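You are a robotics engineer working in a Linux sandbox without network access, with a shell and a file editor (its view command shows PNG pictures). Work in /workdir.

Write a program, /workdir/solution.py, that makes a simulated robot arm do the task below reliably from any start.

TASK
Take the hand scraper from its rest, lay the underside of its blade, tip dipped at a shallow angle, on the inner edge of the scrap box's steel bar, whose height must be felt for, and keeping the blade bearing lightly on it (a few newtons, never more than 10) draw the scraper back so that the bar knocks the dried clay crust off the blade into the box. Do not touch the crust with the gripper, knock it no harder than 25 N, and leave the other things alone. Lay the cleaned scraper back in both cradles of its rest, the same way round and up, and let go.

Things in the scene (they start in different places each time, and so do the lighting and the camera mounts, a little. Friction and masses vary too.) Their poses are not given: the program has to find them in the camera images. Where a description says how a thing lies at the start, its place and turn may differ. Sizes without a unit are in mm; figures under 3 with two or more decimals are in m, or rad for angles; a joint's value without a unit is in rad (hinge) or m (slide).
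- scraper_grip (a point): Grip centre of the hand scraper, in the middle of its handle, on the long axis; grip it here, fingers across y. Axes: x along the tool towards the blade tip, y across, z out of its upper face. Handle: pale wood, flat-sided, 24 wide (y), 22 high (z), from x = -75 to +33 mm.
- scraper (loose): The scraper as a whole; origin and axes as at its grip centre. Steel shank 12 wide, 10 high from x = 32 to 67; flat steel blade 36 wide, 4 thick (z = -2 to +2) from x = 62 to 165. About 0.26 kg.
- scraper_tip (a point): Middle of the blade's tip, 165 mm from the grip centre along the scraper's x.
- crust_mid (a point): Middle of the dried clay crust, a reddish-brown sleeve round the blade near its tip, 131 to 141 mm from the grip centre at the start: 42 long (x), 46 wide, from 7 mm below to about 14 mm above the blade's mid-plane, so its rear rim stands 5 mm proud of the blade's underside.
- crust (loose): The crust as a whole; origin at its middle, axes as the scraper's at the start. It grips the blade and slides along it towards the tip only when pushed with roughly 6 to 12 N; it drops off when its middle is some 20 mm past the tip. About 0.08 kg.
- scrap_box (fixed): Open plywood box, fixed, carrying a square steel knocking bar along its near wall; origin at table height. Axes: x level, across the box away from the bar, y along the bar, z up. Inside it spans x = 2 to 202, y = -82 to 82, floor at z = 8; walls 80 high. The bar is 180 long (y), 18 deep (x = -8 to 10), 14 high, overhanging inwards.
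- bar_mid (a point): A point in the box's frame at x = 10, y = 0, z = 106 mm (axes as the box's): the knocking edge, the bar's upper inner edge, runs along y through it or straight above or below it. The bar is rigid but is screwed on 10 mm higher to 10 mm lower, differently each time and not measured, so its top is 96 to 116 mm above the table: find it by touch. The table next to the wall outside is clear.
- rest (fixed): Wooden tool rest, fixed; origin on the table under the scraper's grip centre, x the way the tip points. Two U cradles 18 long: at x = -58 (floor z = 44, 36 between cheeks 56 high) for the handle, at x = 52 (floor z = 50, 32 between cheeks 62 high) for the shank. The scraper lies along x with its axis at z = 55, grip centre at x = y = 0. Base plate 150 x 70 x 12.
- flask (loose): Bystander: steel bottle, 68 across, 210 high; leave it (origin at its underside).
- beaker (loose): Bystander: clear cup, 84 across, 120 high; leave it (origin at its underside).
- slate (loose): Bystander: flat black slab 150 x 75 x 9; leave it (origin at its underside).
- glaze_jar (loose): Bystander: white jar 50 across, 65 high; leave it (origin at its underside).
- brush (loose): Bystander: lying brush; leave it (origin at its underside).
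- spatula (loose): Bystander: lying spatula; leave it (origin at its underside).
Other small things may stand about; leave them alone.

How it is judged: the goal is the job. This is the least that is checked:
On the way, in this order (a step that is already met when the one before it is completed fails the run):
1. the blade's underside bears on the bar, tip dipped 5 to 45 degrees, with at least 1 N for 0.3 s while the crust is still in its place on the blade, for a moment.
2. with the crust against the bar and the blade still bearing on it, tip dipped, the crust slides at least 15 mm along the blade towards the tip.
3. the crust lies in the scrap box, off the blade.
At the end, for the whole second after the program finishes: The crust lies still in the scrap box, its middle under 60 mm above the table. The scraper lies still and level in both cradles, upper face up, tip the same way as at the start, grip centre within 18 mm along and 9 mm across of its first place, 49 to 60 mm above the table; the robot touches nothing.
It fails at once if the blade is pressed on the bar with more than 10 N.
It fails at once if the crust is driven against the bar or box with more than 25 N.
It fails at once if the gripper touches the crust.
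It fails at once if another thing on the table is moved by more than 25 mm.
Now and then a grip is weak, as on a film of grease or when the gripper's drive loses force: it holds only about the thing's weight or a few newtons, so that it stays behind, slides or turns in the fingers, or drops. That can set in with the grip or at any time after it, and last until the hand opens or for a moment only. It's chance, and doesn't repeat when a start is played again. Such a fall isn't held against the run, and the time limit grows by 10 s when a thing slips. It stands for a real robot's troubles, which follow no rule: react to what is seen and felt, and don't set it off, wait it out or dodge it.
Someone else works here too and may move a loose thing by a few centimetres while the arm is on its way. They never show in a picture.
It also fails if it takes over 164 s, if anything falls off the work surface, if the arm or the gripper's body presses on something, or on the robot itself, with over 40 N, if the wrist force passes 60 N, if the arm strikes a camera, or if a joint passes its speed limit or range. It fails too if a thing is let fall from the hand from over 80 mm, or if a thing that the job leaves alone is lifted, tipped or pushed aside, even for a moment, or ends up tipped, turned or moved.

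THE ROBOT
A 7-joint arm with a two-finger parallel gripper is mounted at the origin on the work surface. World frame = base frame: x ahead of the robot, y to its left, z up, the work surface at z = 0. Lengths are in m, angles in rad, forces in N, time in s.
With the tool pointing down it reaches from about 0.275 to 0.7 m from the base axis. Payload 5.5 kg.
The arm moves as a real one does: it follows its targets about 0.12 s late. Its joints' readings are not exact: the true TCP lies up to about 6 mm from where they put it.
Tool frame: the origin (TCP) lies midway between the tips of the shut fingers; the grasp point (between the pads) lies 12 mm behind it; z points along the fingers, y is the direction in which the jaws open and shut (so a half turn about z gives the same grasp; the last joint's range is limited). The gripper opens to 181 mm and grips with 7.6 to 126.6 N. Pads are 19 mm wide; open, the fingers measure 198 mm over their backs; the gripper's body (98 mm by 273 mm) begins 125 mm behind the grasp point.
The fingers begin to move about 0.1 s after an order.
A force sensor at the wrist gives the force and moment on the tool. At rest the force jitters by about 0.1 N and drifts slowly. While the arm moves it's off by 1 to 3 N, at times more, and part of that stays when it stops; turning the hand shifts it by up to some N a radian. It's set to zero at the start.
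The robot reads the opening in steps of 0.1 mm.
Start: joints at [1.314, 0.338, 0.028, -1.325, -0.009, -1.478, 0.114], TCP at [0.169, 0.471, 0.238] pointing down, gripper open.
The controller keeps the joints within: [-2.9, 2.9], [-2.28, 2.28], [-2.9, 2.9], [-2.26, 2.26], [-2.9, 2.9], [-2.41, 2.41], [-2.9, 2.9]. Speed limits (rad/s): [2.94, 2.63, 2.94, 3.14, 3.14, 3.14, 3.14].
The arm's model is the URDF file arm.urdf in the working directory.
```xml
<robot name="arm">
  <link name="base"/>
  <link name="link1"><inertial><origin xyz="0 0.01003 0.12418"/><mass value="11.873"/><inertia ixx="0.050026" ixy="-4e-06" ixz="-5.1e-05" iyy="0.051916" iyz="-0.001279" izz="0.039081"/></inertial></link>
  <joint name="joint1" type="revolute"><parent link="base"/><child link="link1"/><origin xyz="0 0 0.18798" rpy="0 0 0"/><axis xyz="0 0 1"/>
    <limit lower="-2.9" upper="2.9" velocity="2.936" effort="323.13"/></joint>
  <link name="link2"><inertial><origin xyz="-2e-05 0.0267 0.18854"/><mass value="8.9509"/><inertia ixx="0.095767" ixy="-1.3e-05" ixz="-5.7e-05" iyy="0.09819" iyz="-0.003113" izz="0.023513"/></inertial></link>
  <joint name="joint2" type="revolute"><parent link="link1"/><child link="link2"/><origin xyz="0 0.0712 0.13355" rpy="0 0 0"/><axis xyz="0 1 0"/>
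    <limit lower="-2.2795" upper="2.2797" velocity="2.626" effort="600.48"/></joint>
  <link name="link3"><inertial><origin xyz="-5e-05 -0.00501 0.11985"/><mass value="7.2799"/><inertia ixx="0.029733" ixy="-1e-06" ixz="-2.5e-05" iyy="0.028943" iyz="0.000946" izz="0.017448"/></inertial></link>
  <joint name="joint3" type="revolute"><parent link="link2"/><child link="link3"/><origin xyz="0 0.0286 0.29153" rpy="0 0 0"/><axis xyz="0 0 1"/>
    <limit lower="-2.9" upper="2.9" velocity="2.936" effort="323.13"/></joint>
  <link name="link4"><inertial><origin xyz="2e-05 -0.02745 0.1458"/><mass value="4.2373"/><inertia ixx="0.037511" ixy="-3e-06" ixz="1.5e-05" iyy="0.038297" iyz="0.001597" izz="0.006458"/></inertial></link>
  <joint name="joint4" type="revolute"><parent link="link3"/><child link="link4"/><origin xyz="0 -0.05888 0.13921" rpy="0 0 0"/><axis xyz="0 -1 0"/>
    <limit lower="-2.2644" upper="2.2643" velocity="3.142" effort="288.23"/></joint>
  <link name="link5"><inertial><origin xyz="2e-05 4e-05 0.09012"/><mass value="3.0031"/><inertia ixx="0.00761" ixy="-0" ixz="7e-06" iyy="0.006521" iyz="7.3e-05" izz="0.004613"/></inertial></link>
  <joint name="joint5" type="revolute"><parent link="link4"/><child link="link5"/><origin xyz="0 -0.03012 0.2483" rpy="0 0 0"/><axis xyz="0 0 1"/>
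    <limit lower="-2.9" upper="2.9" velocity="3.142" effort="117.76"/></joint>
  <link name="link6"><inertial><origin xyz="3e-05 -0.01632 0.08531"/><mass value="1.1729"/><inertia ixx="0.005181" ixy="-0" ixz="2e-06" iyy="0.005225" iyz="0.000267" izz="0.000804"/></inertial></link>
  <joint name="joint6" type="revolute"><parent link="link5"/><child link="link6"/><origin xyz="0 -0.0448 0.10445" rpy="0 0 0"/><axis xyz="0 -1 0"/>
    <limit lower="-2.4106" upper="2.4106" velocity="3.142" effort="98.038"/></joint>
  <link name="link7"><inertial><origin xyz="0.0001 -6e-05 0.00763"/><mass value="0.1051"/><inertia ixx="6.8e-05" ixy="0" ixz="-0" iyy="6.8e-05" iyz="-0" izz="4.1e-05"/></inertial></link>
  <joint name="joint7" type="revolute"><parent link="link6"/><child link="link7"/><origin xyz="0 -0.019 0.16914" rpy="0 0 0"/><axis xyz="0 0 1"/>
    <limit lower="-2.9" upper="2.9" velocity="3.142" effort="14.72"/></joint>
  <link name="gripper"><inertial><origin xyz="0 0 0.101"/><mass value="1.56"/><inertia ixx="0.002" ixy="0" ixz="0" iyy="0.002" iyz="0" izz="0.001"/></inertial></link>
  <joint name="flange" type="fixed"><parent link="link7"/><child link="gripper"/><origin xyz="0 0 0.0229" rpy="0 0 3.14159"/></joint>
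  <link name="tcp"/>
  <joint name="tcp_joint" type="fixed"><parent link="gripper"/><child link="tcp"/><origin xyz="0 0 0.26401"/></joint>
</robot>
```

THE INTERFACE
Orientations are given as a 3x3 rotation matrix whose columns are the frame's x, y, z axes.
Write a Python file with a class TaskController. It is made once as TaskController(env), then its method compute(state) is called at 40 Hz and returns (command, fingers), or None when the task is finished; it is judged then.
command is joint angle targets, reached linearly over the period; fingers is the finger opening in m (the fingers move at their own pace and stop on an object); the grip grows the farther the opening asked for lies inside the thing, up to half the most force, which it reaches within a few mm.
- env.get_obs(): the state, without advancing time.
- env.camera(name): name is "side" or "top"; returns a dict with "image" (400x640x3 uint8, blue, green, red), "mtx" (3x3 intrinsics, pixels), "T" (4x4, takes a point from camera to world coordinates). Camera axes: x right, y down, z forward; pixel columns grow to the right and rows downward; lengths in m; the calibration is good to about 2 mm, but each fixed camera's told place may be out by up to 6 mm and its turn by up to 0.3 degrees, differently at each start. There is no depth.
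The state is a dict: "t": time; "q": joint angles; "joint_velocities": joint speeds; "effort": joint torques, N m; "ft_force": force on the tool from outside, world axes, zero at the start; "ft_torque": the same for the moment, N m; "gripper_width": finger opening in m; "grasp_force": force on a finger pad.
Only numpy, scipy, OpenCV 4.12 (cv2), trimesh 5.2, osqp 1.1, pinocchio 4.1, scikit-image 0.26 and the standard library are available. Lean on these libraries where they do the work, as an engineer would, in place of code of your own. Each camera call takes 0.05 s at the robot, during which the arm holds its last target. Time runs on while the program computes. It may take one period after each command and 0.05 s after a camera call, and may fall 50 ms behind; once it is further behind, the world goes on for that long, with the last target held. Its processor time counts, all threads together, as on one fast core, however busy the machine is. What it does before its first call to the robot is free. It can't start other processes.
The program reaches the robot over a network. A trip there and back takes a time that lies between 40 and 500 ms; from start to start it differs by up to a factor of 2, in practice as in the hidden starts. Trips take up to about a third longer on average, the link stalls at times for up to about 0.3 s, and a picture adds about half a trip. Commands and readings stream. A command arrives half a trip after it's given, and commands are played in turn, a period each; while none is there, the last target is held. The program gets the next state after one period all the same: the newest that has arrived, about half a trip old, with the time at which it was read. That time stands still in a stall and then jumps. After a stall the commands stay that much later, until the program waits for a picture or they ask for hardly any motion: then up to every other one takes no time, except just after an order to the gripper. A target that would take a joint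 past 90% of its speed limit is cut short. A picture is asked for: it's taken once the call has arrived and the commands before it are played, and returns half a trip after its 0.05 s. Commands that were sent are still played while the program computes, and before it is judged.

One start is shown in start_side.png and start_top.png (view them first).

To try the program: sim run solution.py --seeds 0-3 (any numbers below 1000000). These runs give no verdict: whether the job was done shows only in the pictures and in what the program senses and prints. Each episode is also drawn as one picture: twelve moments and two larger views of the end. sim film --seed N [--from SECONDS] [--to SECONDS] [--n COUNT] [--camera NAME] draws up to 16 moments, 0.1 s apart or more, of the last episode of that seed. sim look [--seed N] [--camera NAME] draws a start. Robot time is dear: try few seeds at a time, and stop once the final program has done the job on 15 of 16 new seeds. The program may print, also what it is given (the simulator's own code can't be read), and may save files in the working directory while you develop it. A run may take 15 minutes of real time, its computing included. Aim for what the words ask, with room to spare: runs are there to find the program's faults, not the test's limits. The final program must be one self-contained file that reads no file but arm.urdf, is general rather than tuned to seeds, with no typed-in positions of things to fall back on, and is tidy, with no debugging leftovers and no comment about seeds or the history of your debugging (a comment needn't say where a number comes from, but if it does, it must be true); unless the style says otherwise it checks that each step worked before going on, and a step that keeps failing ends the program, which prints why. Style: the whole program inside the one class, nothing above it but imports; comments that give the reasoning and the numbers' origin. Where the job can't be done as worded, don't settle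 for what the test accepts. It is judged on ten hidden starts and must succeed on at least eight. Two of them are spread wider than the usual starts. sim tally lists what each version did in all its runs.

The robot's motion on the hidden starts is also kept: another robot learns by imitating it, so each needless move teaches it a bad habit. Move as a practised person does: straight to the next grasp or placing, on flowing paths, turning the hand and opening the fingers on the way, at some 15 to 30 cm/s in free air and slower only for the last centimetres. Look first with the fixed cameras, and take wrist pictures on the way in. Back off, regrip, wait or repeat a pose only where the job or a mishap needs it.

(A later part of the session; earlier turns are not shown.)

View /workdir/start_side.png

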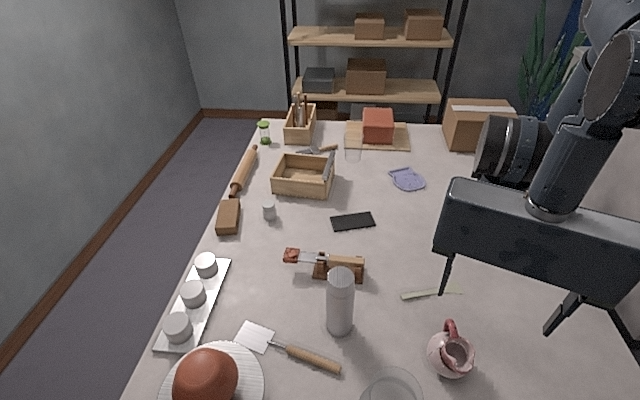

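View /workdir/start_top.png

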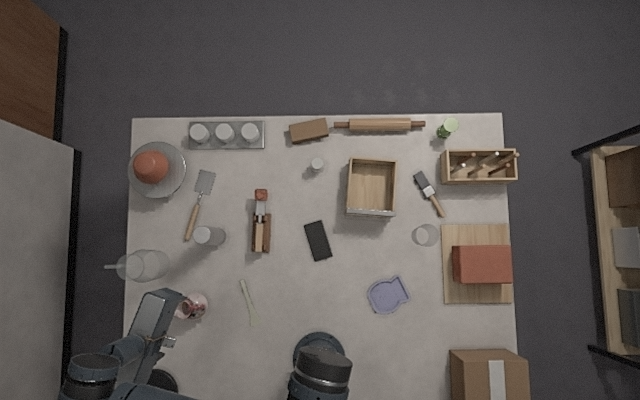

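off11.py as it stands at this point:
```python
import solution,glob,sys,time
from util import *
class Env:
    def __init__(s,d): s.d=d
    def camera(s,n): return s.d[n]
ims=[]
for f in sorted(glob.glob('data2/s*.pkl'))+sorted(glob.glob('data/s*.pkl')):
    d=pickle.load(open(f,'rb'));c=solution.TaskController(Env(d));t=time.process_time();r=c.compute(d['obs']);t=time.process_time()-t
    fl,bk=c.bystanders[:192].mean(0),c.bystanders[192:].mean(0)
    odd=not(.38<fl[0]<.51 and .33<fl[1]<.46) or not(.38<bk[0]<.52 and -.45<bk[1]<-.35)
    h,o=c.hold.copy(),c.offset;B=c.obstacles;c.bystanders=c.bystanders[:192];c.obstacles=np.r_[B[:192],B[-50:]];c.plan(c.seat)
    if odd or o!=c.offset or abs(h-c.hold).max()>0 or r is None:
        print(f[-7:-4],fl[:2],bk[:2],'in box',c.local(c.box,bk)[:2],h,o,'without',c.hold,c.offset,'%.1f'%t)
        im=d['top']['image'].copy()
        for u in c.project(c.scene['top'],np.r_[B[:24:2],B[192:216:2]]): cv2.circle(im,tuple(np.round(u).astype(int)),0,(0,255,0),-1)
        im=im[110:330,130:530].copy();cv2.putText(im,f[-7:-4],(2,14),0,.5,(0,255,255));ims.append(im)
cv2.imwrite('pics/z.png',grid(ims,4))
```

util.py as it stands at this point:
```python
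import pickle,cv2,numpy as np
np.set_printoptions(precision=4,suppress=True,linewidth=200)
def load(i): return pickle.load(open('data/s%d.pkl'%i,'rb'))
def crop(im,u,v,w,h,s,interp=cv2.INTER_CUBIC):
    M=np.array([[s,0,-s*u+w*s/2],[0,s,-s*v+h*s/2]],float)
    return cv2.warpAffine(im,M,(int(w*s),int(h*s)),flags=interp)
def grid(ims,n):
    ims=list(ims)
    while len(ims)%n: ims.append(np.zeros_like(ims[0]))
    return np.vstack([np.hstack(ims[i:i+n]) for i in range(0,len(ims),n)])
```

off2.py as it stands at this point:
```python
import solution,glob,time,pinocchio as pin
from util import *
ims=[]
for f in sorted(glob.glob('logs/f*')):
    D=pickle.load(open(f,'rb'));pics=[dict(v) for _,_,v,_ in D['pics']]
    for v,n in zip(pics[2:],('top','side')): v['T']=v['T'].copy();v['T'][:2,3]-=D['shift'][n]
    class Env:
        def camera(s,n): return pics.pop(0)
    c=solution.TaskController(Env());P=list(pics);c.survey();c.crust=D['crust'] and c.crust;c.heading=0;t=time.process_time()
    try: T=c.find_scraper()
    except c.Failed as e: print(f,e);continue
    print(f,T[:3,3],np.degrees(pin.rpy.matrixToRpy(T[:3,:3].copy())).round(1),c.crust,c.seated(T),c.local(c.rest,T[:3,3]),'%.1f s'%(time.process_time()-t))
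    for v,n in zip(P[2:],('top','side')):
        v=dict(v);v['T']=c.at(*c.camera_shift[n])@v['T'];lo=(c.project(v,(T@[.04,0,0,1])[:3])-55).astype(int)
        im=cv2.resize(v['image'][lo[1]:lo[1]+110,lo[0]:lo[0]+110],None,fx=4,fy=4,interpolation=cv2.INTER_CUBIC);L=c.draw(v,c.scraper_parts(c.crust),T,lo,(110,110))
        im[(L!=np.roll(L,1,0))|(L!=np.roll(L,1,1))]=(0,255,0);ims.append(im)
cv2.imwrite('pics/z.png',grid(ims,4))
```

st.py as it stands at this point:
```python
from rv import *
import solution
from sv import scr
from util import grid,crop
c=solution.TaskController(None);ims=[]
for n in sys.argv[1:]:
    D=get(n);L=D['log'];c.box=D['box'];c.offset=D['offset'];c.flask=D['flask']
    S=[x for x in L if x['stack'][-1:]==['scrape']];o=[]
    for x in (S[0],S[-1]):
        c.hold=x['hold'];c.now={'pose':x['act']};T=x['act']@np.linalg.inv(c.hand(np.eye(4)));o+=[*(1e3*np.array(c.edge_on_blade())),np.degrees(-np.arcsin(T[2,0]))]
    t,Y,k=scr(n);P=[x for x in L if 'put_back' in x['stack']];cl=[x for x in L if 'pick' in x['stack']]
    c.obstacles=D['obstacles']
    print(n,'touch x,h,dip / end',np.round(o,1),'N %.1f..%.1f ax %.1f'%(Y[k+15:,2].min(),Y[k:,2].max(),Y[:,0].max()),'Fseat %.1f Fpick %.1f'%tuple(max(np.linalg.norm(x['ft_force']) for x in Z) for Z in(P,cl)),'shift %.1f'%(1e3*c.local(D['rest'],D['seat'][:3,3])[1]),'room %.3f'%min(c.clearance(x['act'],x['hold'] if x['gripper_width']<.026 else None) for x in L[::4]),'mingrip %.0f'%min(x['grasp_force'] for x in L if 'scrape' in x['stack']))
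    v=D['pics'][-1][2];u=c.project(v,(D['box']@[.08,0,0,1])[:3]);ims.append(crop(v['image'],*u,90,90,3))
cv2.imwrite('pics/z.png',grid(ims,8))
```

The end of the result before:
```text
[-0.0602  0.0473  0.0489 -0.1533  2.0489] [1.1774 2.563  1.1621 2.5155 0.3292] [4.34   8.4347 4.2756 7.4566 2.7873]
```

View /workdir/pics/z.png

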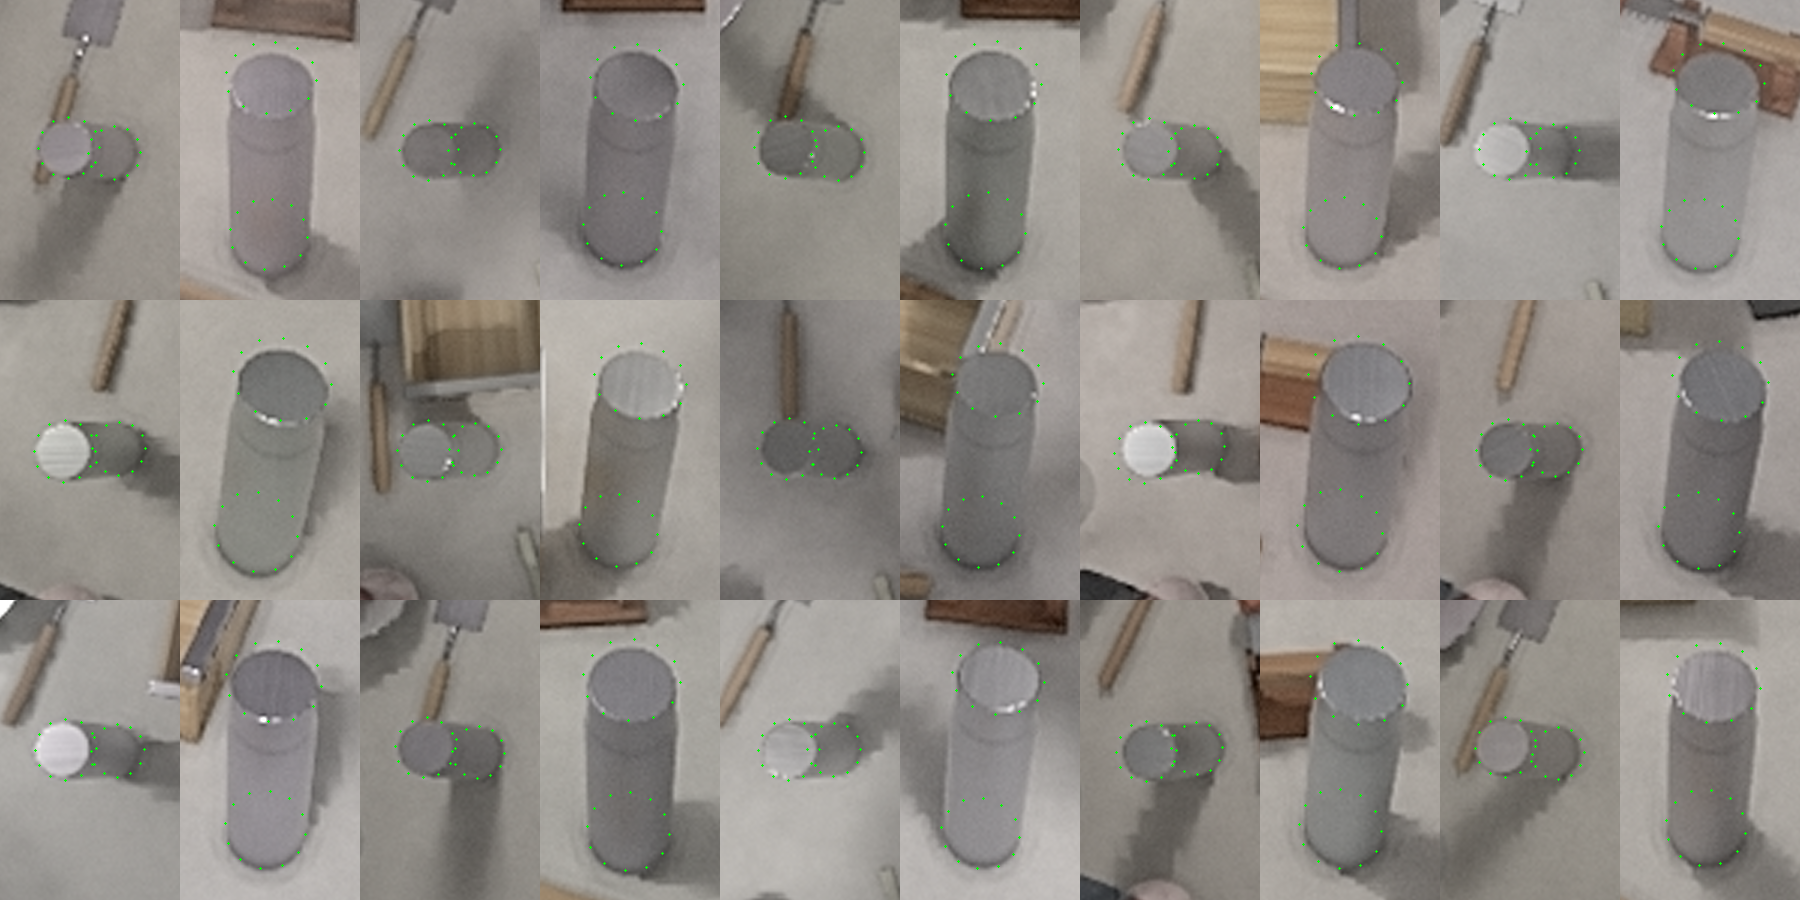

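```bash
cd /workdir && python off11.py | cut -c1-140; sed -n 1,300p solution.py
```

```text
307 [0.3479 0.2539] [ 0.4321 -0.3975] in box [-0.1872 -0.6647] [ 0.017  -0.0524  0.021 ] 0.055 without [ 0.017  -0.0524  0.021 ] 0.055 4.1
322 [0.4474 0.3579] [ 0.5728 -0.5155] in box [ 0.1503 -0.1576] [0.    0.    0.021] 0 without [0.    0.    0.021] 0 2.1
325 [0.4792 0.4268] [ 0.5666 -0.564 ] in box [ 0.0119 -0.7574] [0.    0.    0.021] 0 without [0.    0.    0.021] 0 2.4
341 [0.4156 0.4206] [ 0.4219 -0.3873] in box [-0.1087 -0.0875] [0.    0.    0.021] 0.025 without [0.    0.    0.021] 0 2.0
406 [0.4949 0.4038] [ 0.4628 -0.4053] in box [ 0.0111 -0.6337] [0.017  0.1571 0.021 ] 0 without [0.    0.    0.021] 0 1.9
408 [0.4695 0.4067] [ 0.4671 -0.4052] in box [ 0.0864 -0.526 ] [ 0.     -0.0524  0.021 ] 0 without [0.    0.    0.021] 0 2.4
417 [0.4152 0.4086] [ 0.4371 -0.3722] in box [-0.083  -0.6104] [0.     0.0524 0.021 ] 0 without [0.    0.    0.021] 0 2.2
440 [0.4703 0.4129] [ 0.3331 -0.261 ] in box [-0.0919  0.0625] [-0.024  -0.3142  0.021 ] -0.045 without [-0.024  -0.3142  0.021 ] 0 2.4
/s2 [0.4309 0.3871] [0.5046 0.3656] in box [-0.0435  0.0715] [ 0.     -0.1047  0.021 ] -0.025 without [ 0.     -0.1047  0.021 ] -0.025 2.7
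import contextlib
import itertools

import cv2
import numpy as np
import pinocchio as pin
from scipy.ndimage import convolve1d
from scipy.optimize import least_squares
from scipy.spatial import KDTree


class TaskController:
    """Knocks the clay crust off a hand scraper on the scrap box's bar and puts the scraper back.

    The job is a generator (`job`) that sets `target` (the TCP pose) and `opening`, and yields once a
    period. Three measured facts shape it:
    - An order shows in the readings only 0.6 to 1 s later, and the blade on the bar is as stiff as
      7 N/mm, so feedback alone cannot keep the force under 10 N. The grip is therefore eased until it
      acts as a friction clutch: at about 5 N the scraper pivots between the pads. The pivot is counted.
    - A joint that reverses sticks for up to 8 mrad, some 4 mm at the blade. The search for the bar is
      shaped so that shoulder and elbow keep their direction into the stroke.
    - Cameras and joint readings together can put the hand 9 mm off sideways, more than the cradle's
      6 mm of play, so the closing fingers measure where the handle really is.
    """

    DT = 0.025
    FAST = 0.25             # m/s in free air
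    CARRY = 0.168           # TCP height at which the tip would clear the slate even if it swung down
    HANDLE = 0.024          # the handle's width
    OPEN = 0.060            # 18 mm either side of the handle
    TIP = 0.165             # grip centre to tip
    RIM = 0.021             # the crust's middle to its rear rim

    # Pad forces. The pads were measured to hold about 0.011 N m about the jaw axis per newton, and the
    # crusted scraper's weight exerts 0.175 N m.
    FIRM = 63.0             # the most the gripper gives
    CLUTCH = 32.0           # pivots at (0.35 + 0.175) N m / 0.1 m, about 5 N on the bar
    SEATING = 20.0          # still holds the scraper level, but lets whatever it is set on turn it
    GRIP_RATE = 35e3        # N per m of opening asked for inside the handle (measured)

    DIP = np.radians(15)    # the search and the pivot take 3 to 6 degrees off this
    BEARING = 4.5           # N wanted between blade and bar
    FEEL_FROM, FEEL_TO = 0.125, 0.082   # the bar's 96 to 116 mm, widened for arm error and sag in the grip
    # Somewhat less than half the angle for which each joint was seen to stick when it reverses.
    SLACK = np.array([2.5, 3.0, 3.0, 3.5, 2.5, 2.5, 2.0]) * 1e-3

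    # Shapes are lists of blocks: material, drawing order, then x, y and z ranges in mm. Sizes are from
    # the task; the thickness of the walls and cheeks is judged from the pictures.
    REST = [("dark", 0, -75, 75, -35, 35, 0, 12),
            ("dark", 1, -67, -49, -24, 24, 12, 44), ("dark", 1, 43, 61, -22, 22, 12, 50),
            ("dark", 2, -67, -49, 18, 24, 44, 56), ("dark", 2, -67, -49, -24, -18, 44, 56),
            ("dark", 2, 43, 61, 16, 22, 50, 62), ("dark", 2, 43, 61, -22, -16, 50, 62)]
    BOX = [("ply", 0, 2, 202, -82, 82, 0, 8), ("ply", 1, 202, 210, -90, 90, 0, 80),
           ("ply", 1, -6, 2, -90, 90, 0, 92), ("ply", 1, 2, 202, 82, 90, 0, 80),
           ("ply", 1, 2, 202, -90, -82, 0, 80), ("steel", 2, -8, 10, -90, 90, 92, 106)]
    # In the tool frame. The pictures show the gripper's body as a housing about 62 mm thick with a
    # narrow bracket on one side. The fingers are opened to OPEN, or closed on the handle.
    BODY = [("housing", 0, -34, 34, -137, 137, -264, -137), ("bracket", 0, -80, 0, -25, 25, -230, -125)]
    OPEN_HAND = BODY + [("fingers", 0, -14, 14, -45, 45, -137, 0)]
    CLOSED_HAND = BODY + [("fingers", 0, -14, 14, -27, 27, -137, 0)]
    LOAD = [("handle", 0, -75, 62, -12, 12, -11, 11), ("blade and crust", 0, 62, 165, -23, 23, -11, 14)]
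    # Rough colours of the materials in the first two channels of a picture's "tint".
    TINT = {"dark": (0.55, 0.6), "pale": (0.4, 0.33), "steel": (-0.05, 0.0),
            "clay": (0.65, 0.95), "ply": (0.42, 0.25)}
    CORNERS = np.array(list(itertools.product((0, 1), repeat=3)))
    FACES = np.array([[0, 1, 3, 2], [4, 6, 7, 5], [0, 4, 5, 1], [2, 3, 7, 6], [0, 2, 6, 4], [1, 5, 7, 3]])

    class Failed(Exception):
        """The job cannot go on."""

    class Mishap(Exception):
        """The scraper is not in the hand as it should be: set it down, look, and take it again."""

    def __init__(self, env):
        cv2.setNumThreads(1)
        self.env = env
        self.model = pin.buildModelFromUrdf("arm.urdf")
        self.data = self.model.createData()
        self.tcp = self.model.getFrameId("tcp")
        self.readings = []
        self.friction = np.zeros(7)
        self.lead = np.zeros(7)
        self.opening = self.OPEN
        self.camera_shift = {"top": np.zeros(2), "side": np.zeros(2)}
        self.script = self.job()

    def compute(self, state):
        if not self.readings:
            self.q = np.array(state["q"])
            self.start = self.target = self.fk(self.q)
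        if not self.readings or state["t"] > self.now["t"]:    # a stalled link repeats its last state
            self.now = dict(state, pose=self.fk(state["q"]))
            self.readings.append(self.now)
        try:
            next(self.script)
        except StopIteration:
            return None
        except self.Failed as why:
            print("Stopped:", why)
            return None
        return self.servo(), self.opening

    # ------------------------------------------------------------------ the job

    def job(self):
        self.survey()
        self.seat = scraper = self.rest @ self.at(z=0.055)
        for attempt in range(5):
            self.support = None     # what the scraper is over: None, "bar" or "seat"
            self.carried = None     # once it is lifted: the wrist's Fz and `sag` then, and the reading's index
            try:
                scraper = yield from self.pick(scraper)
                if attempt == 0:
                    self.seat = scraper
                if self.crust:
                    yield from self.scrape()
                # The blade's shoulder starts 1 mm ahead of the front cheeks and the handle 10 mm behind
                # them. Aim between, and further forward after a second grasp, which is less well known.
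                felt_right = yield from self.put_back(0.004 if attempt == 0 else 0.006)
                if felt_right and attempt == 0:     # in any other case, look before believing it
                    break
            except self.Mishap as what:
                print(f"Mishap at {self.now['t']:.1f} s: {what}")
                yield from self.set_down()
            scraper = yield from self.look_again()
            if not self.crust and self.seated(scraper):
                break
        else:
            raise self.Failed("the scraper was not cleaned and put back in five attempts")
        print("Done." if self.crust_in_box() else "Done by feel; the crust cannot be seen in the box.")

    def pick(self, scraper):
        """Grip the scraper and lift it just clear. Returns its pose as corrected by touch."""
        self.plan(scraper)
        grasp = self.hand(scraper)
        low = max(0, 0.018 - grasp[2, 3])       # after a mishap, the slate or the rest's plate may be under a finger
        self.opening = self.OPEN
        yield from self.glide(self.cross([(self.above(grasp, 0.10), self.FAST), (self.above(grasp, 0.025 + low), 0.2),
                                          (self.above(grasp, low), 0.07)], 0.16))
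        if low:
            yield from self.feel_down(grasp[2, 3])
            self.hold[2] -= self.target[2, 3] - grasp[2, 3]
        for _ in range(3):
            scraper, empty = yield from self.close_on(scraper)
            try:
                # Forwards as well as up, lest the blade's shoulder catch on the cheeks. Slowly, so that
                # a weak grip is noticed while the scraper can still be lowered into the same place.
                self.check_grip()
                yield from self.glide([(self.hand(scraper @ self.at(0.004, 0, 0.005)), 0.02),
                                       (self.hand(scraper @ self.at(0.005, 0, 0.014)), 0.03)], self.check_grip)
                yield from self.until(lambda: self.arrived(0.004))
                self.check_grip()
                if empty - self.recent("ft_force")[2] < 1.6:    # it weighs 3.3 N, 2.5 N when clean
                    raise self.Mishap("the scraper stayed behind")
            except self.Mishap as what:
                print(f"Gripping again at {self.now['t']:.1f} s: {what}")
                self.squeeze(self.SEATING)
                yield from self.glide([(self.hand(scraper @ self.at(0.003)), 0.03)])
                yield from self.let_go()
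                yield from self.glide([(self.hand(scraper), 0.05)])
                continue
            self.snug = self.now["gripper_width"] + 0.0003
            self.carried = self.recent("ft_force")[2], self.sag(5), len(self.readings) - 5
            return scraper
        raise self.Failed("the scraper could not be lifted in three tries")

    def feel_down(self, z):
        """Lower the open hand to height z, or to just above whatever it meets first."""
        yield from self.until(lambda: self.arrived(0.003))
        free = self.recent("ft_force")[2]
        for self.target in self.route([(self.above(self.target, z - self.target[2, 3]), 0.0015)]):
            yield       # the bare arm is as stiff as 20 N/mm, hence 1.5 mm/s
            if self.now["ft_force"][2] > free + 3:
                yield from self.glide([(self.above(self.now["pose"], 0.003), 0.02)])    # the joints' slack takes 2 mm
                yield from self.until(lambda: self.recent("ft_force")[2] < free + 2, 1.0)
                return

    def close_on(self, scraper):
        """Close the fingers, centring the hand on the handle. Returns its pose and the empty hand's Fz."""
        first = len(self.readings)
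        # Stopping short of the handle's width keeps a finger from jamming it against a cheek. The width
        # at which a pad first touches tells how far off it is, and the wrist moment on which side.
        for stop in (0.030, 0.027):
            yield from self.close_to(stop)
            yield from self.until(lambda: self.recent("gripper_width", 5) < stop + 0.0007)
            closing = [r for r in self.readings[first:] if r["gripper_width"] < self.OPEN - 0.002]
            if not closing:
                raise self.Mishap("the fingers are blocked")
            touch = next((i for i, r in enumerate(closing) if r["grasp_force"] > 0.005), len(closing))
            force, moment = (np.median([r[key] for r in closing[:max(touch, 1)]], axis=0)
                             for key in ("ft_force", "ft_torque"))
            if touch in (0, len(closing)):      # a finger rests on something else, or it is centred already
                break
            side = max(((r["ft_torque"] - moment) @ scraper[:3, 0] for r in closing[touch:]), key=abs)
            if abs(side) > 0.12:    # well above the moment's jitter at rest
                scraper = scraper @ self.at(y=np.sign(side) * (closing[touch]["gripper_width"] - self.HANDLE) / 2)
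                yield from self.glide([(self.hand(scraper), 0.05)])
                break
        yield from self.close_to(self.HANDLE - 0.006)
        yield from self.until(lambda: self.recent("grasp_force", 5) > 0.9 * self.FIRM, 1.5)
        width = self.now["gripper_width"]
        if abs(width - 0.022) < 0.0008:     # the handle's height
            yield from self.let_go()
            raise self.Failed("the scraper has fallen on its side, and this hand cannot turn it over")
        if not self.HANDLE - 0.0012 < width < self.HANDLE + 0.003:
            raise self.Mishap(f"the fingers closed to {width * 1000:.1f} mm, which is not the handle's width")
        self.snug = width + 0.0003      # the pads give about 0.3 mm under the full grip
        jam = (self.recent("ft_force") - force) @ scraper[:3, 1]
        if abs(jam) > 10:               # more than the scraper's friction: it is pressed against a cheek
            scraper = scraper @ self.at(y=np.sign(jam) * 0.005)
            yield from self.glide([(self.hand(scraper), 0.05)])
        return scraper, force[2]

    def feel_for_bar(self, x):
        """Lower the blade, its point x over the bar's edge, until it touches.

        Returns the height and dip last asked for and the wrist force just before the touch.
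        """
        height, dip = self.FEEL_FROM, self.DIP
        ready = self.hand(self.on_bar(x, height, dip))

        def watch():
            over_bar = self.distance(self.now["pose"], ready) < 0.05
            self.support = "bar" if over_bar else None
            self.check_grip()
            self.check_level()
            # Eased gradually, and in time for a blade that hangs lower than thought.
            self.squeeze(np.interp(self.distance(self.target, ready), [0.01, 0.12], [self.CLUTCH, self.FIRM]))

        legs = [(self.above(ready, 0.04), self.FAST), (ready, 0.12)]
        yield from self.glide(self.cross(self.round_corner(legs), self.CARRY), watch)
        seen = None
        while height > self.FEEL_TO:
            # 4 mm/s sinks about 3 mm, 2 degrees of pivot, before the touch is known. Flattening the blade
            # meanwhile takes the wrist (0.45 m up) back 0.7 mm per mm, the way it will go in the stroke.
            height -= 0.004 * self.DT
            dip -= 0.004 * self.DT * 0.7 / 0.45
            self.target = self.hand(self.on_bar(x, height, dip))
            yield
            watch()
            if seen is None and self.arrived(0.008):
                seen = len(self.readings)
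            if seen is not None and len(self.readings) > seen + 4:
                # The sensor's zero wanders, so it is taken from the second before the last few readings;
                # but it was never seen more than 1.3 N from its value at the lift.
                zero = np.median([r["ft_force"] for r in self.readings[-46:-6]], axis=0)
                zero[2] = min(zero[2], self.carried[0] + 1.3)
                if self.recent("ft_force", 5)[2] - zero[2] > 1.5:
                    return height, dip, zero
        self.support = None
        raise self.Mishap("the blade did not meet the bar")

    def scrape(self):
        """Lay the blade on the bar and draw it back along its own length until the crust is off."""
        rim = self.crust - self.RIM
        x = rim - 0.017         # about midway between the shank's end and the crust
        height, dip, zero = yield from self.feel_for_bar(x)
        bar = self.edge_on_blade()[1]
        speed, sinking, met, bore = 0.0, 0.004, None, self.now["t"]
        borne, resisted = [], []
        while x < self.TIP + 0.05:
            # Whatever the hand has sunk beyond the touch has turned the scraper in the pads.
            sunk = bar - 0.0004 - height
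            if sunk > 0 and x < self.TIP:
                turn = sunk / (x - self.hold[0])
                self.hold[1] += turn
                dip, height = dip - turn, height + sunk
            along, _, bearing = (self.recent("ft_force", 3) - zero) @ self.on_bar(x, height, dip)[:3, :3]
            resistance = along - 0.7 * bearing      # less the blade's friction (measured: 0.4 to 0.7)
            where = self.edge_on_blade()[0]
            if where < self.TIP - 0.01:
                borne.append(bearing)
            if met is None and resistance > 3.5:    # the crust needs 6 N at least
                met = where
            if met is not None:
                resisted.append(resistance)
                if resistance < 0.4 * np.median(resisted) and where - met > self.TIP - rim - 0.008:
                    break
            self.check_grip()
            # Only a grip that holds can pull the crust, or bear with more than the scraper's own 2 N. A
            # handle that merely settles in the pads was seen to unload the blade for 1 s.
            if bearing > 2.6 or along > 7:
                bore = self.now["t"]
            elif self.now["t"] - bore > 3:
                self.support = "bar" if where < self.TIP - 0.005 else None
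                raise self.Mishap("the grip does not hold the blade down")
            # Draw at 12 mm/s, slower if the blade bears too little. Always sink a little, which keeps the
            # clutch loaded, until the tip nears the edge.
            speed += np.clip(np.interp(bearing, [1, 2.6], [0.004, 0.012]) - speed, -0.025 * self.DT, 0.025 * self.DT)
            wanted = np.clip(0.0004 + 0.0003 * (self.BEARING - bearing), -0.0005, 0.0015) * (x < self.TIP - 0.007)
            sinking += (wanted - sinking) * self.DT / 0.15
            x, height = x + speed * self.DT, height - sinking * self.DT
            # The same force on a longer lever needs a tighter clutch: 6 N more per cm.
            self.squeeze(min(self.CLUTCH + 600 * max(0, x - self.hold[0] - 0.1), self.FIRM - 1))
            self.target = self.hand(self.on_bar(x, height, dip))
            yield
        else:
            self.support = None
            raise self.Mishap("the crust was not felt to come off")
        print(f"Crust off. The blade bore with {min(borne):.1f} to {max(borne):.1f} N at a dip of "
```

```bash
cd /workdir && sed -i "s/can put the hand 9 mm off sideways, more than the cradle's/can put the hand 14 mm off sideways, more than the cradle's/" solution.py && ls inj.json 2>/dev/null; sim run solution.py --seeds 500-507 | tee fin3.txt | grep -v drawn; sim tally | tail -2
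```

```text
seed 500: ran (34.61 s, 1.12 s of it while the program computed)
  peaks (forces smoothed over 0.04 s; joint_speed as a share of its limit): {'wrist_N': 10.28, 'joint_speed': 0.26}
  printed:
    Crust off. The blade bore with 1.7 to 5.6 N at a dip of 10 degrees, and the crust resisted with up to 6.8 N.
    Done.
seed 501: ran (33.11 s, 1.72 s of it while the program computed)
  peaks (forces smoothed over 0.04 s; joint_speed as a share of its limit): {'wrist_N': 11.79, 'joint_speed': 0.24}
  printed:
    Crust off. The blade bore with 2.0 to 5.7 N at a dip of 11 degrees, and the crust resisted with up to 8.4 N.
    Done.
seed 502: ran (29.61 s, 1.08 s of it while the program computed)
  peaks (forces smoothed over 0.04 s; joint_speed as a share of its limit): {'wrist_N': 18.1, 'joint_speed': 0.29}
  printed:
    Crust off. The blade bore with 2.4 to 6.3 N at a dip of 11 degrees, and the crust resisted with up to 9.3 N.
    Done.
seed 503: ran (29.24 s, 1.18 s of it while the program computed)
  peaks (forces smoothed over 0.04 s; joint_speed as a share of its limit): {'wrist_N': 10.07, 'joint_speed': 0.35}
  printed:
    Crust off. The blade bore with 3.1 to 5.9 N at a dip of 11 degrees, and the crust resisted with up to 7.2 N.
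    Done.
seed 504: ran (31.02 s, 0.95 s of it while the program computed)
  peaks (forces smoothed over 0.04 s; joint_speed as a share of its limit): {'wrist_N': 10.21, 'joint_speed': 0.23}
  printed:
    Crust off. The blade bore with 1.7 to 5.6 N at a dip of 11 degrees, and the crust resisted with up to 7.0 N.
    Done.
seed 505: ran (33.09 s, 0.81 s of it while the program computed)
  peaks (forces smoothed over 0.04 s; joint_speed as a share of its limit): {'wrist_N': 12.34, 'joint_speed': 0.31}
  printed:
    Crust off. The blade bore with 1.8 to 5.1 N at a dip of 10 degrees, and the crust resisted with up to 8.9 N.
    Done.
seed 506: ran (34.06 s, 0.93 s of it while the program computed)
  peaks (forces smoothed over 0.04 s; joint_speed as a share of its limit): {'wrist_N': 11.96, 'joint_speed': 0.25}
  printed:
    Crust off. The blade bore with 1.6 to 5.4 N at a dip of 10 degrees, and the crust resisted with up to 8.9 N.
    Done.
seed 507: ran (37.41 s, 1.17 s of it while the program computed)
  peaks (forces smoothed over 0.04 s; joint_speed as a share of its limit): {'wrist_N': 11.42, 'joint_speed': 0.29}
  printed:
    Crust off. The blade bore with 1.9 to 5.3 N at a dip of 9 degrees, and the crust resisted with up to 8.5 N.
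    Done.
8 run
version 14, dev.py: 2 runs, on seeds 307,310; peak wrist force 11 N, highest fall 42 mm, largest shift of a thing to be left alone 0 mm
version 15, solution.py as it stands: 8 runs, on seeds 500-507; peak wrist force 18 N, highest fall 63 mm, largest shift of a thing to be left alone 0 mm
```

```bash
cd /workdir && sim run solution.py --seeds 508-515 | tee fin4.txt | grep -v drawn; sim tally | tail -1; python - <<'EOF'
import re,cv2,numpy as np
from util import grid
t=open('fin3.txt').read()+open('fin4.txt').read();ims=[]
for s,p in re.findall(r'seed (\d+) drawn, picture: (\S+)',t):
    im=cv2.imread(p);a=cv2.resize(im[675+120:675+330,130:450],None,fx=1.1,fy=1.1);b=cv2.resize(im[675+160:675+410,780:1050],(250,231))
    a=np.hstack([a[:231],b]);cv2.putText(a,s,(2,16),0,.6,(0,255,255),2);ims.append(a)
cv2.imwrite('pics/z.png',grid(ims,3))
EOF
```

View /workdir/pics/z.png

```text
seed 508: ran (35.1 s, 1.07 s of it while the program computed)
  peaks (forces smoothed over 0.04 s; joint_speed as a share of its limit): {'wrist_N': 11.2, 'joint_speed': 0.3}
  printed:
    Crust off. The blade bore with 1.7 to 5.2 N at a dip of 9 degrees, and the crust resisted with up to 7.5 N.
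    Done.
seed 509: ran (32.23 s, 0.95 s of it while the program computed)
  peaks (forces smoothed over 0.04 s; joint_speed as a share of its limit): {'wrist_N': 10.61, 'joint_speed': 0.2}
  printed:
    Crust off. The blade bore with 1.6 to 5.5 N at a dip of 11 degrees, and the crust resisted with up to 7.4 N.
    Done.
seed 510: ran (36.43 s, 1.07 s of it while the program computed)
  peaks (forces smoothed over 0.04 s; joint_speed as a share of its limit): {'wrist_N': 11.58, 'joint_speed': 0.29}
  printed:
    Crust off. The blade bore with 1.9 to 6.6 N at a dip of 10 degrees, and the crust resisted with up to 6.4 N.
    Done.
seed 511: ran (31.93 s, 1.03 s of it while the program computed)
  peaks (forces smoothed over 0.04 s; joint_speed as a share of its limit): {'wrist_N': 10.03, 'joint_speed': 0.23}
  printed:
    Crust off. The blade bore with 1.8 to 4.4 N at a dip of 10 degrees, and the crust resisted with up to 7.0 N.
    Done.
seed 512: ran (28.93 s, 0.68 s of it while the program computed)
  peaks (forces smoothed over 0.04 s; joint_speed as a share of its limit): {'wrist_N': 12.73, 'joint_speed': 0.29}
  printed:
    Crust off. The blade bore with 2.5 to 4.7 N at a dip of 12 degrees, and the crust resisted with up to 9.9 N.
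    Done.
seed 513: ran (34.93 s, 1.12 s of it while the program computed)
  peaks (forces smoothed over 0.04 s; joint_speed as a share of its limit): {'wrist_N': 11.98, 'joint_speed': 0.31}
  printed:
    Crust off. The blade bore with 1.7 to 5.1 N at a dip of 9 degrees, and the crust resisted with up to 8.6 N.
    Done.
seed 514: ran (33.88 s, 1.11 s of it while the program computed)
  peaks (forces smoothed over 0.04 s; joint_speed as a share of its limit): {'wrist_N': 11.79, 'joint_speed': 0.23}
  printed:
    Crust off. The blade bore with 1.7 to 5.4 N at a dip of 11 degrees, and the crust resisted with up to 8.1 N.
    Done.
seed 515: ran (31.19 s, 0.71 s of it while the program computed)
  peaks (forces smoothed over 0.04 s; joint_speed as a share of its limit): {'wrist_N': 10.11, 'joint_speed': 0.19}
  printed:
    Crust off. The blade bore with 1.7 to 5.2 N at a dip of 11 degrees, and the crust resisted with up to 7.0 N.
    Done.
8 run
version 15, solution.py as it stands: 16 runs, on seeds 500-515; peak wrist force 18 N, highest fall 63 mm, largest shift of a thing to be left alone 0 mm
```

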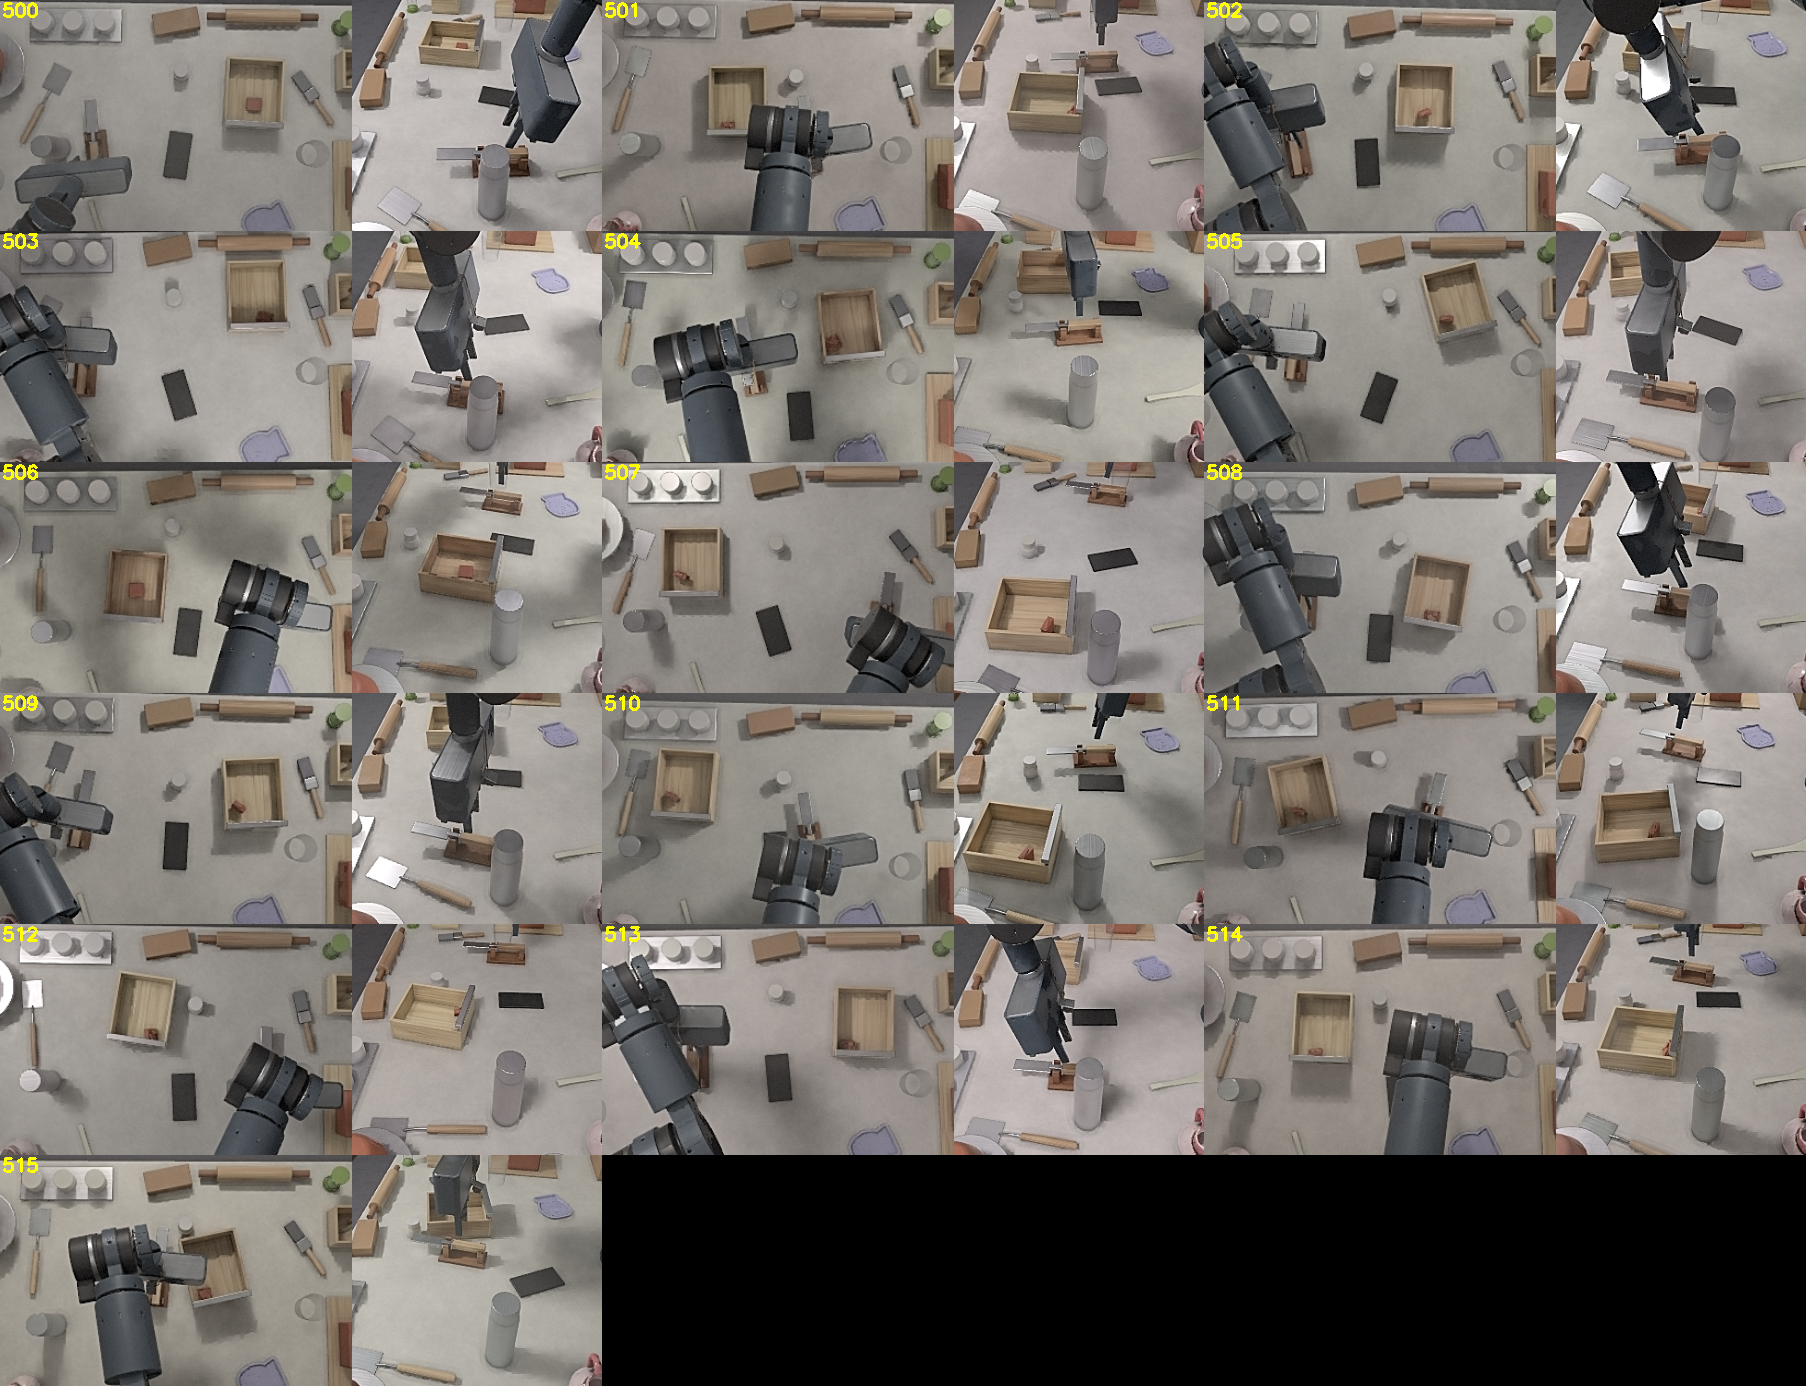

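```bash
cd /workdir && python off2.py | cut -c1-110 | tail -8; python - <<'EOF'
import solution,pickle,numpy as np
class Env:
    def __init__(s,d): s.d=d
    def camera(s,n): return s.d[n]
for k in (307,440,345,400):
    d=pickle.load(open(f'data2/s{k}.pkl','rb'));c=solution.TaskController(Env(d));c.compute(d['obs']);c.opening=.02
    c.target=c.hand(c.on_bar(.1,.105,.2));l=c.lean_on_bar();print(k,l is not None,len(c.lay_on_table()),len(c.round_corner([(c.above(c.target,.04),.25)])))
EOF
grep -n -i -E 'seed|debug|todo|inj' solution.py; wc -l solution.py; sim tally
```

```text
logs/f20822927229.pkl [ 0.5016 -0.1339  0.055 ] [ 0.   0.  -3.7] 0.13157306677858638 True [ 0.0025 -0.0009  0.
logs/f20859317323.pkl [ 0.5047 -0.1343  0.055 ] [ 0.   0.  -3.7] None True [ 0.0057 -0.0011  0.055 ] 1.7 s
logs/f20898460579.pkl [0.4251 0.0975 0.0125] [  0.    3.7 -26.2] None False [-0.0451  0.3278  0.0125] 1.7 s
logs/f20929352962.pkl [ 0.453  -0.2331  0.055 ] [ 0.   0.  -3.3] None True [ 0.0015 -0.0007  0.055 ] 1.6 s
logs/f20990354473.pkl [ 0.4257 -0.1004  0.0125] [ 0.   3.7 36.6] None False [-0.0333  0.1303  0.0125] 1.4 s
logs/f21022722747.pkl [ 0.4592 -0.2327  0.055 ] [ 0.   0.  -3.3] None True [0.0076 0.0001 0.055 ] 1.6 s
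logs/f22468443231.pkl [0.4315 0.1173 0.0125] [ 0.   2.  -0.4] 0.1699641201416414 False [0.0139 0.2942 0.0125] 
logs/f22527187345.pkl [ 0.4738 -0.1739  0.055 ] [ 0. -0. 10.] None True [0.0048 0.0001 0.055 ] 1.6 s
307 True 12 1
440 True 12 1
345 True 12 1
400 True 12 1
970 solution.py
versions 1-3: 20 runs
version 4, dev.py: 18 runs, on seeds 0-15; peak wrist force 45 N, highest fall 64 mm, largest shift of a thing to be left alone 0 mm
version 5, dev.py: 3 runs, on seeds 11-13; peak wrist force 60 N, highest fall 59 mm, largest shift of a thing to be left alone 0 mm
version 6, dev.py: 4 runs, on seeds 4,6,10,13; peak wrist force 73 N, highest fall 117 mm, largest shift of a thing to be left alone 3 mm
version 7, dev.py: 11 runs, on seeds 14,100-107; peak wrist force 13 N, highest fall 68 mm, largest shift of a thing to be left alone 0 mm
version 8, dev.py: 11 runs, on seeds 1,3,5-6,9-10,12-14; peak wrist force 63 N, highest fall 69 mm, largest shift of a thing to be left alone 0 mm
version 9, dev.py: 10 runs, on seeds 8,14-15,200,210,214,307,339,345; peak wrist force 42 N, highest fall 119 mm, largest shift of a thing to be left alone 363 mm
version 10, solution.py: 4 runs, on seeds 200-203; peak wrist force 13 N, highest fall 68 mm, largest shift of a thing to be left alone 0 mm
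version 11, solution.py: 8 runs, on seeds 210-217; peak wrist force 27 N, highest fall 64 mm, largest shift of a thing to be left alone 0 mm
version 12, probe.py: 98 runs, on seeds 210,214,300-345,400-449; peak wrist force 0 N, highest fall 0 mm, largest shift of a thing to be left alone 0 mm
version 13, dev.py: 5 runs, on seeds 301,307,310,333,345; peak wrist force 35 N, highest fall 68 mm, largest shift of a thing to be left alone 0 mm
version 14, dev.py: 2 runs, on seeds 307,310; peak wrist force 11 N, highest fall 42 mm, largest shift of a thing to be left alone 0 mm
version 15, solution.py as it stands: 16 runs, on seeds 500-515; peak wrist force 18 N, highest fall 63 mm, largest shift of a thing to be left alone 0 mm
```

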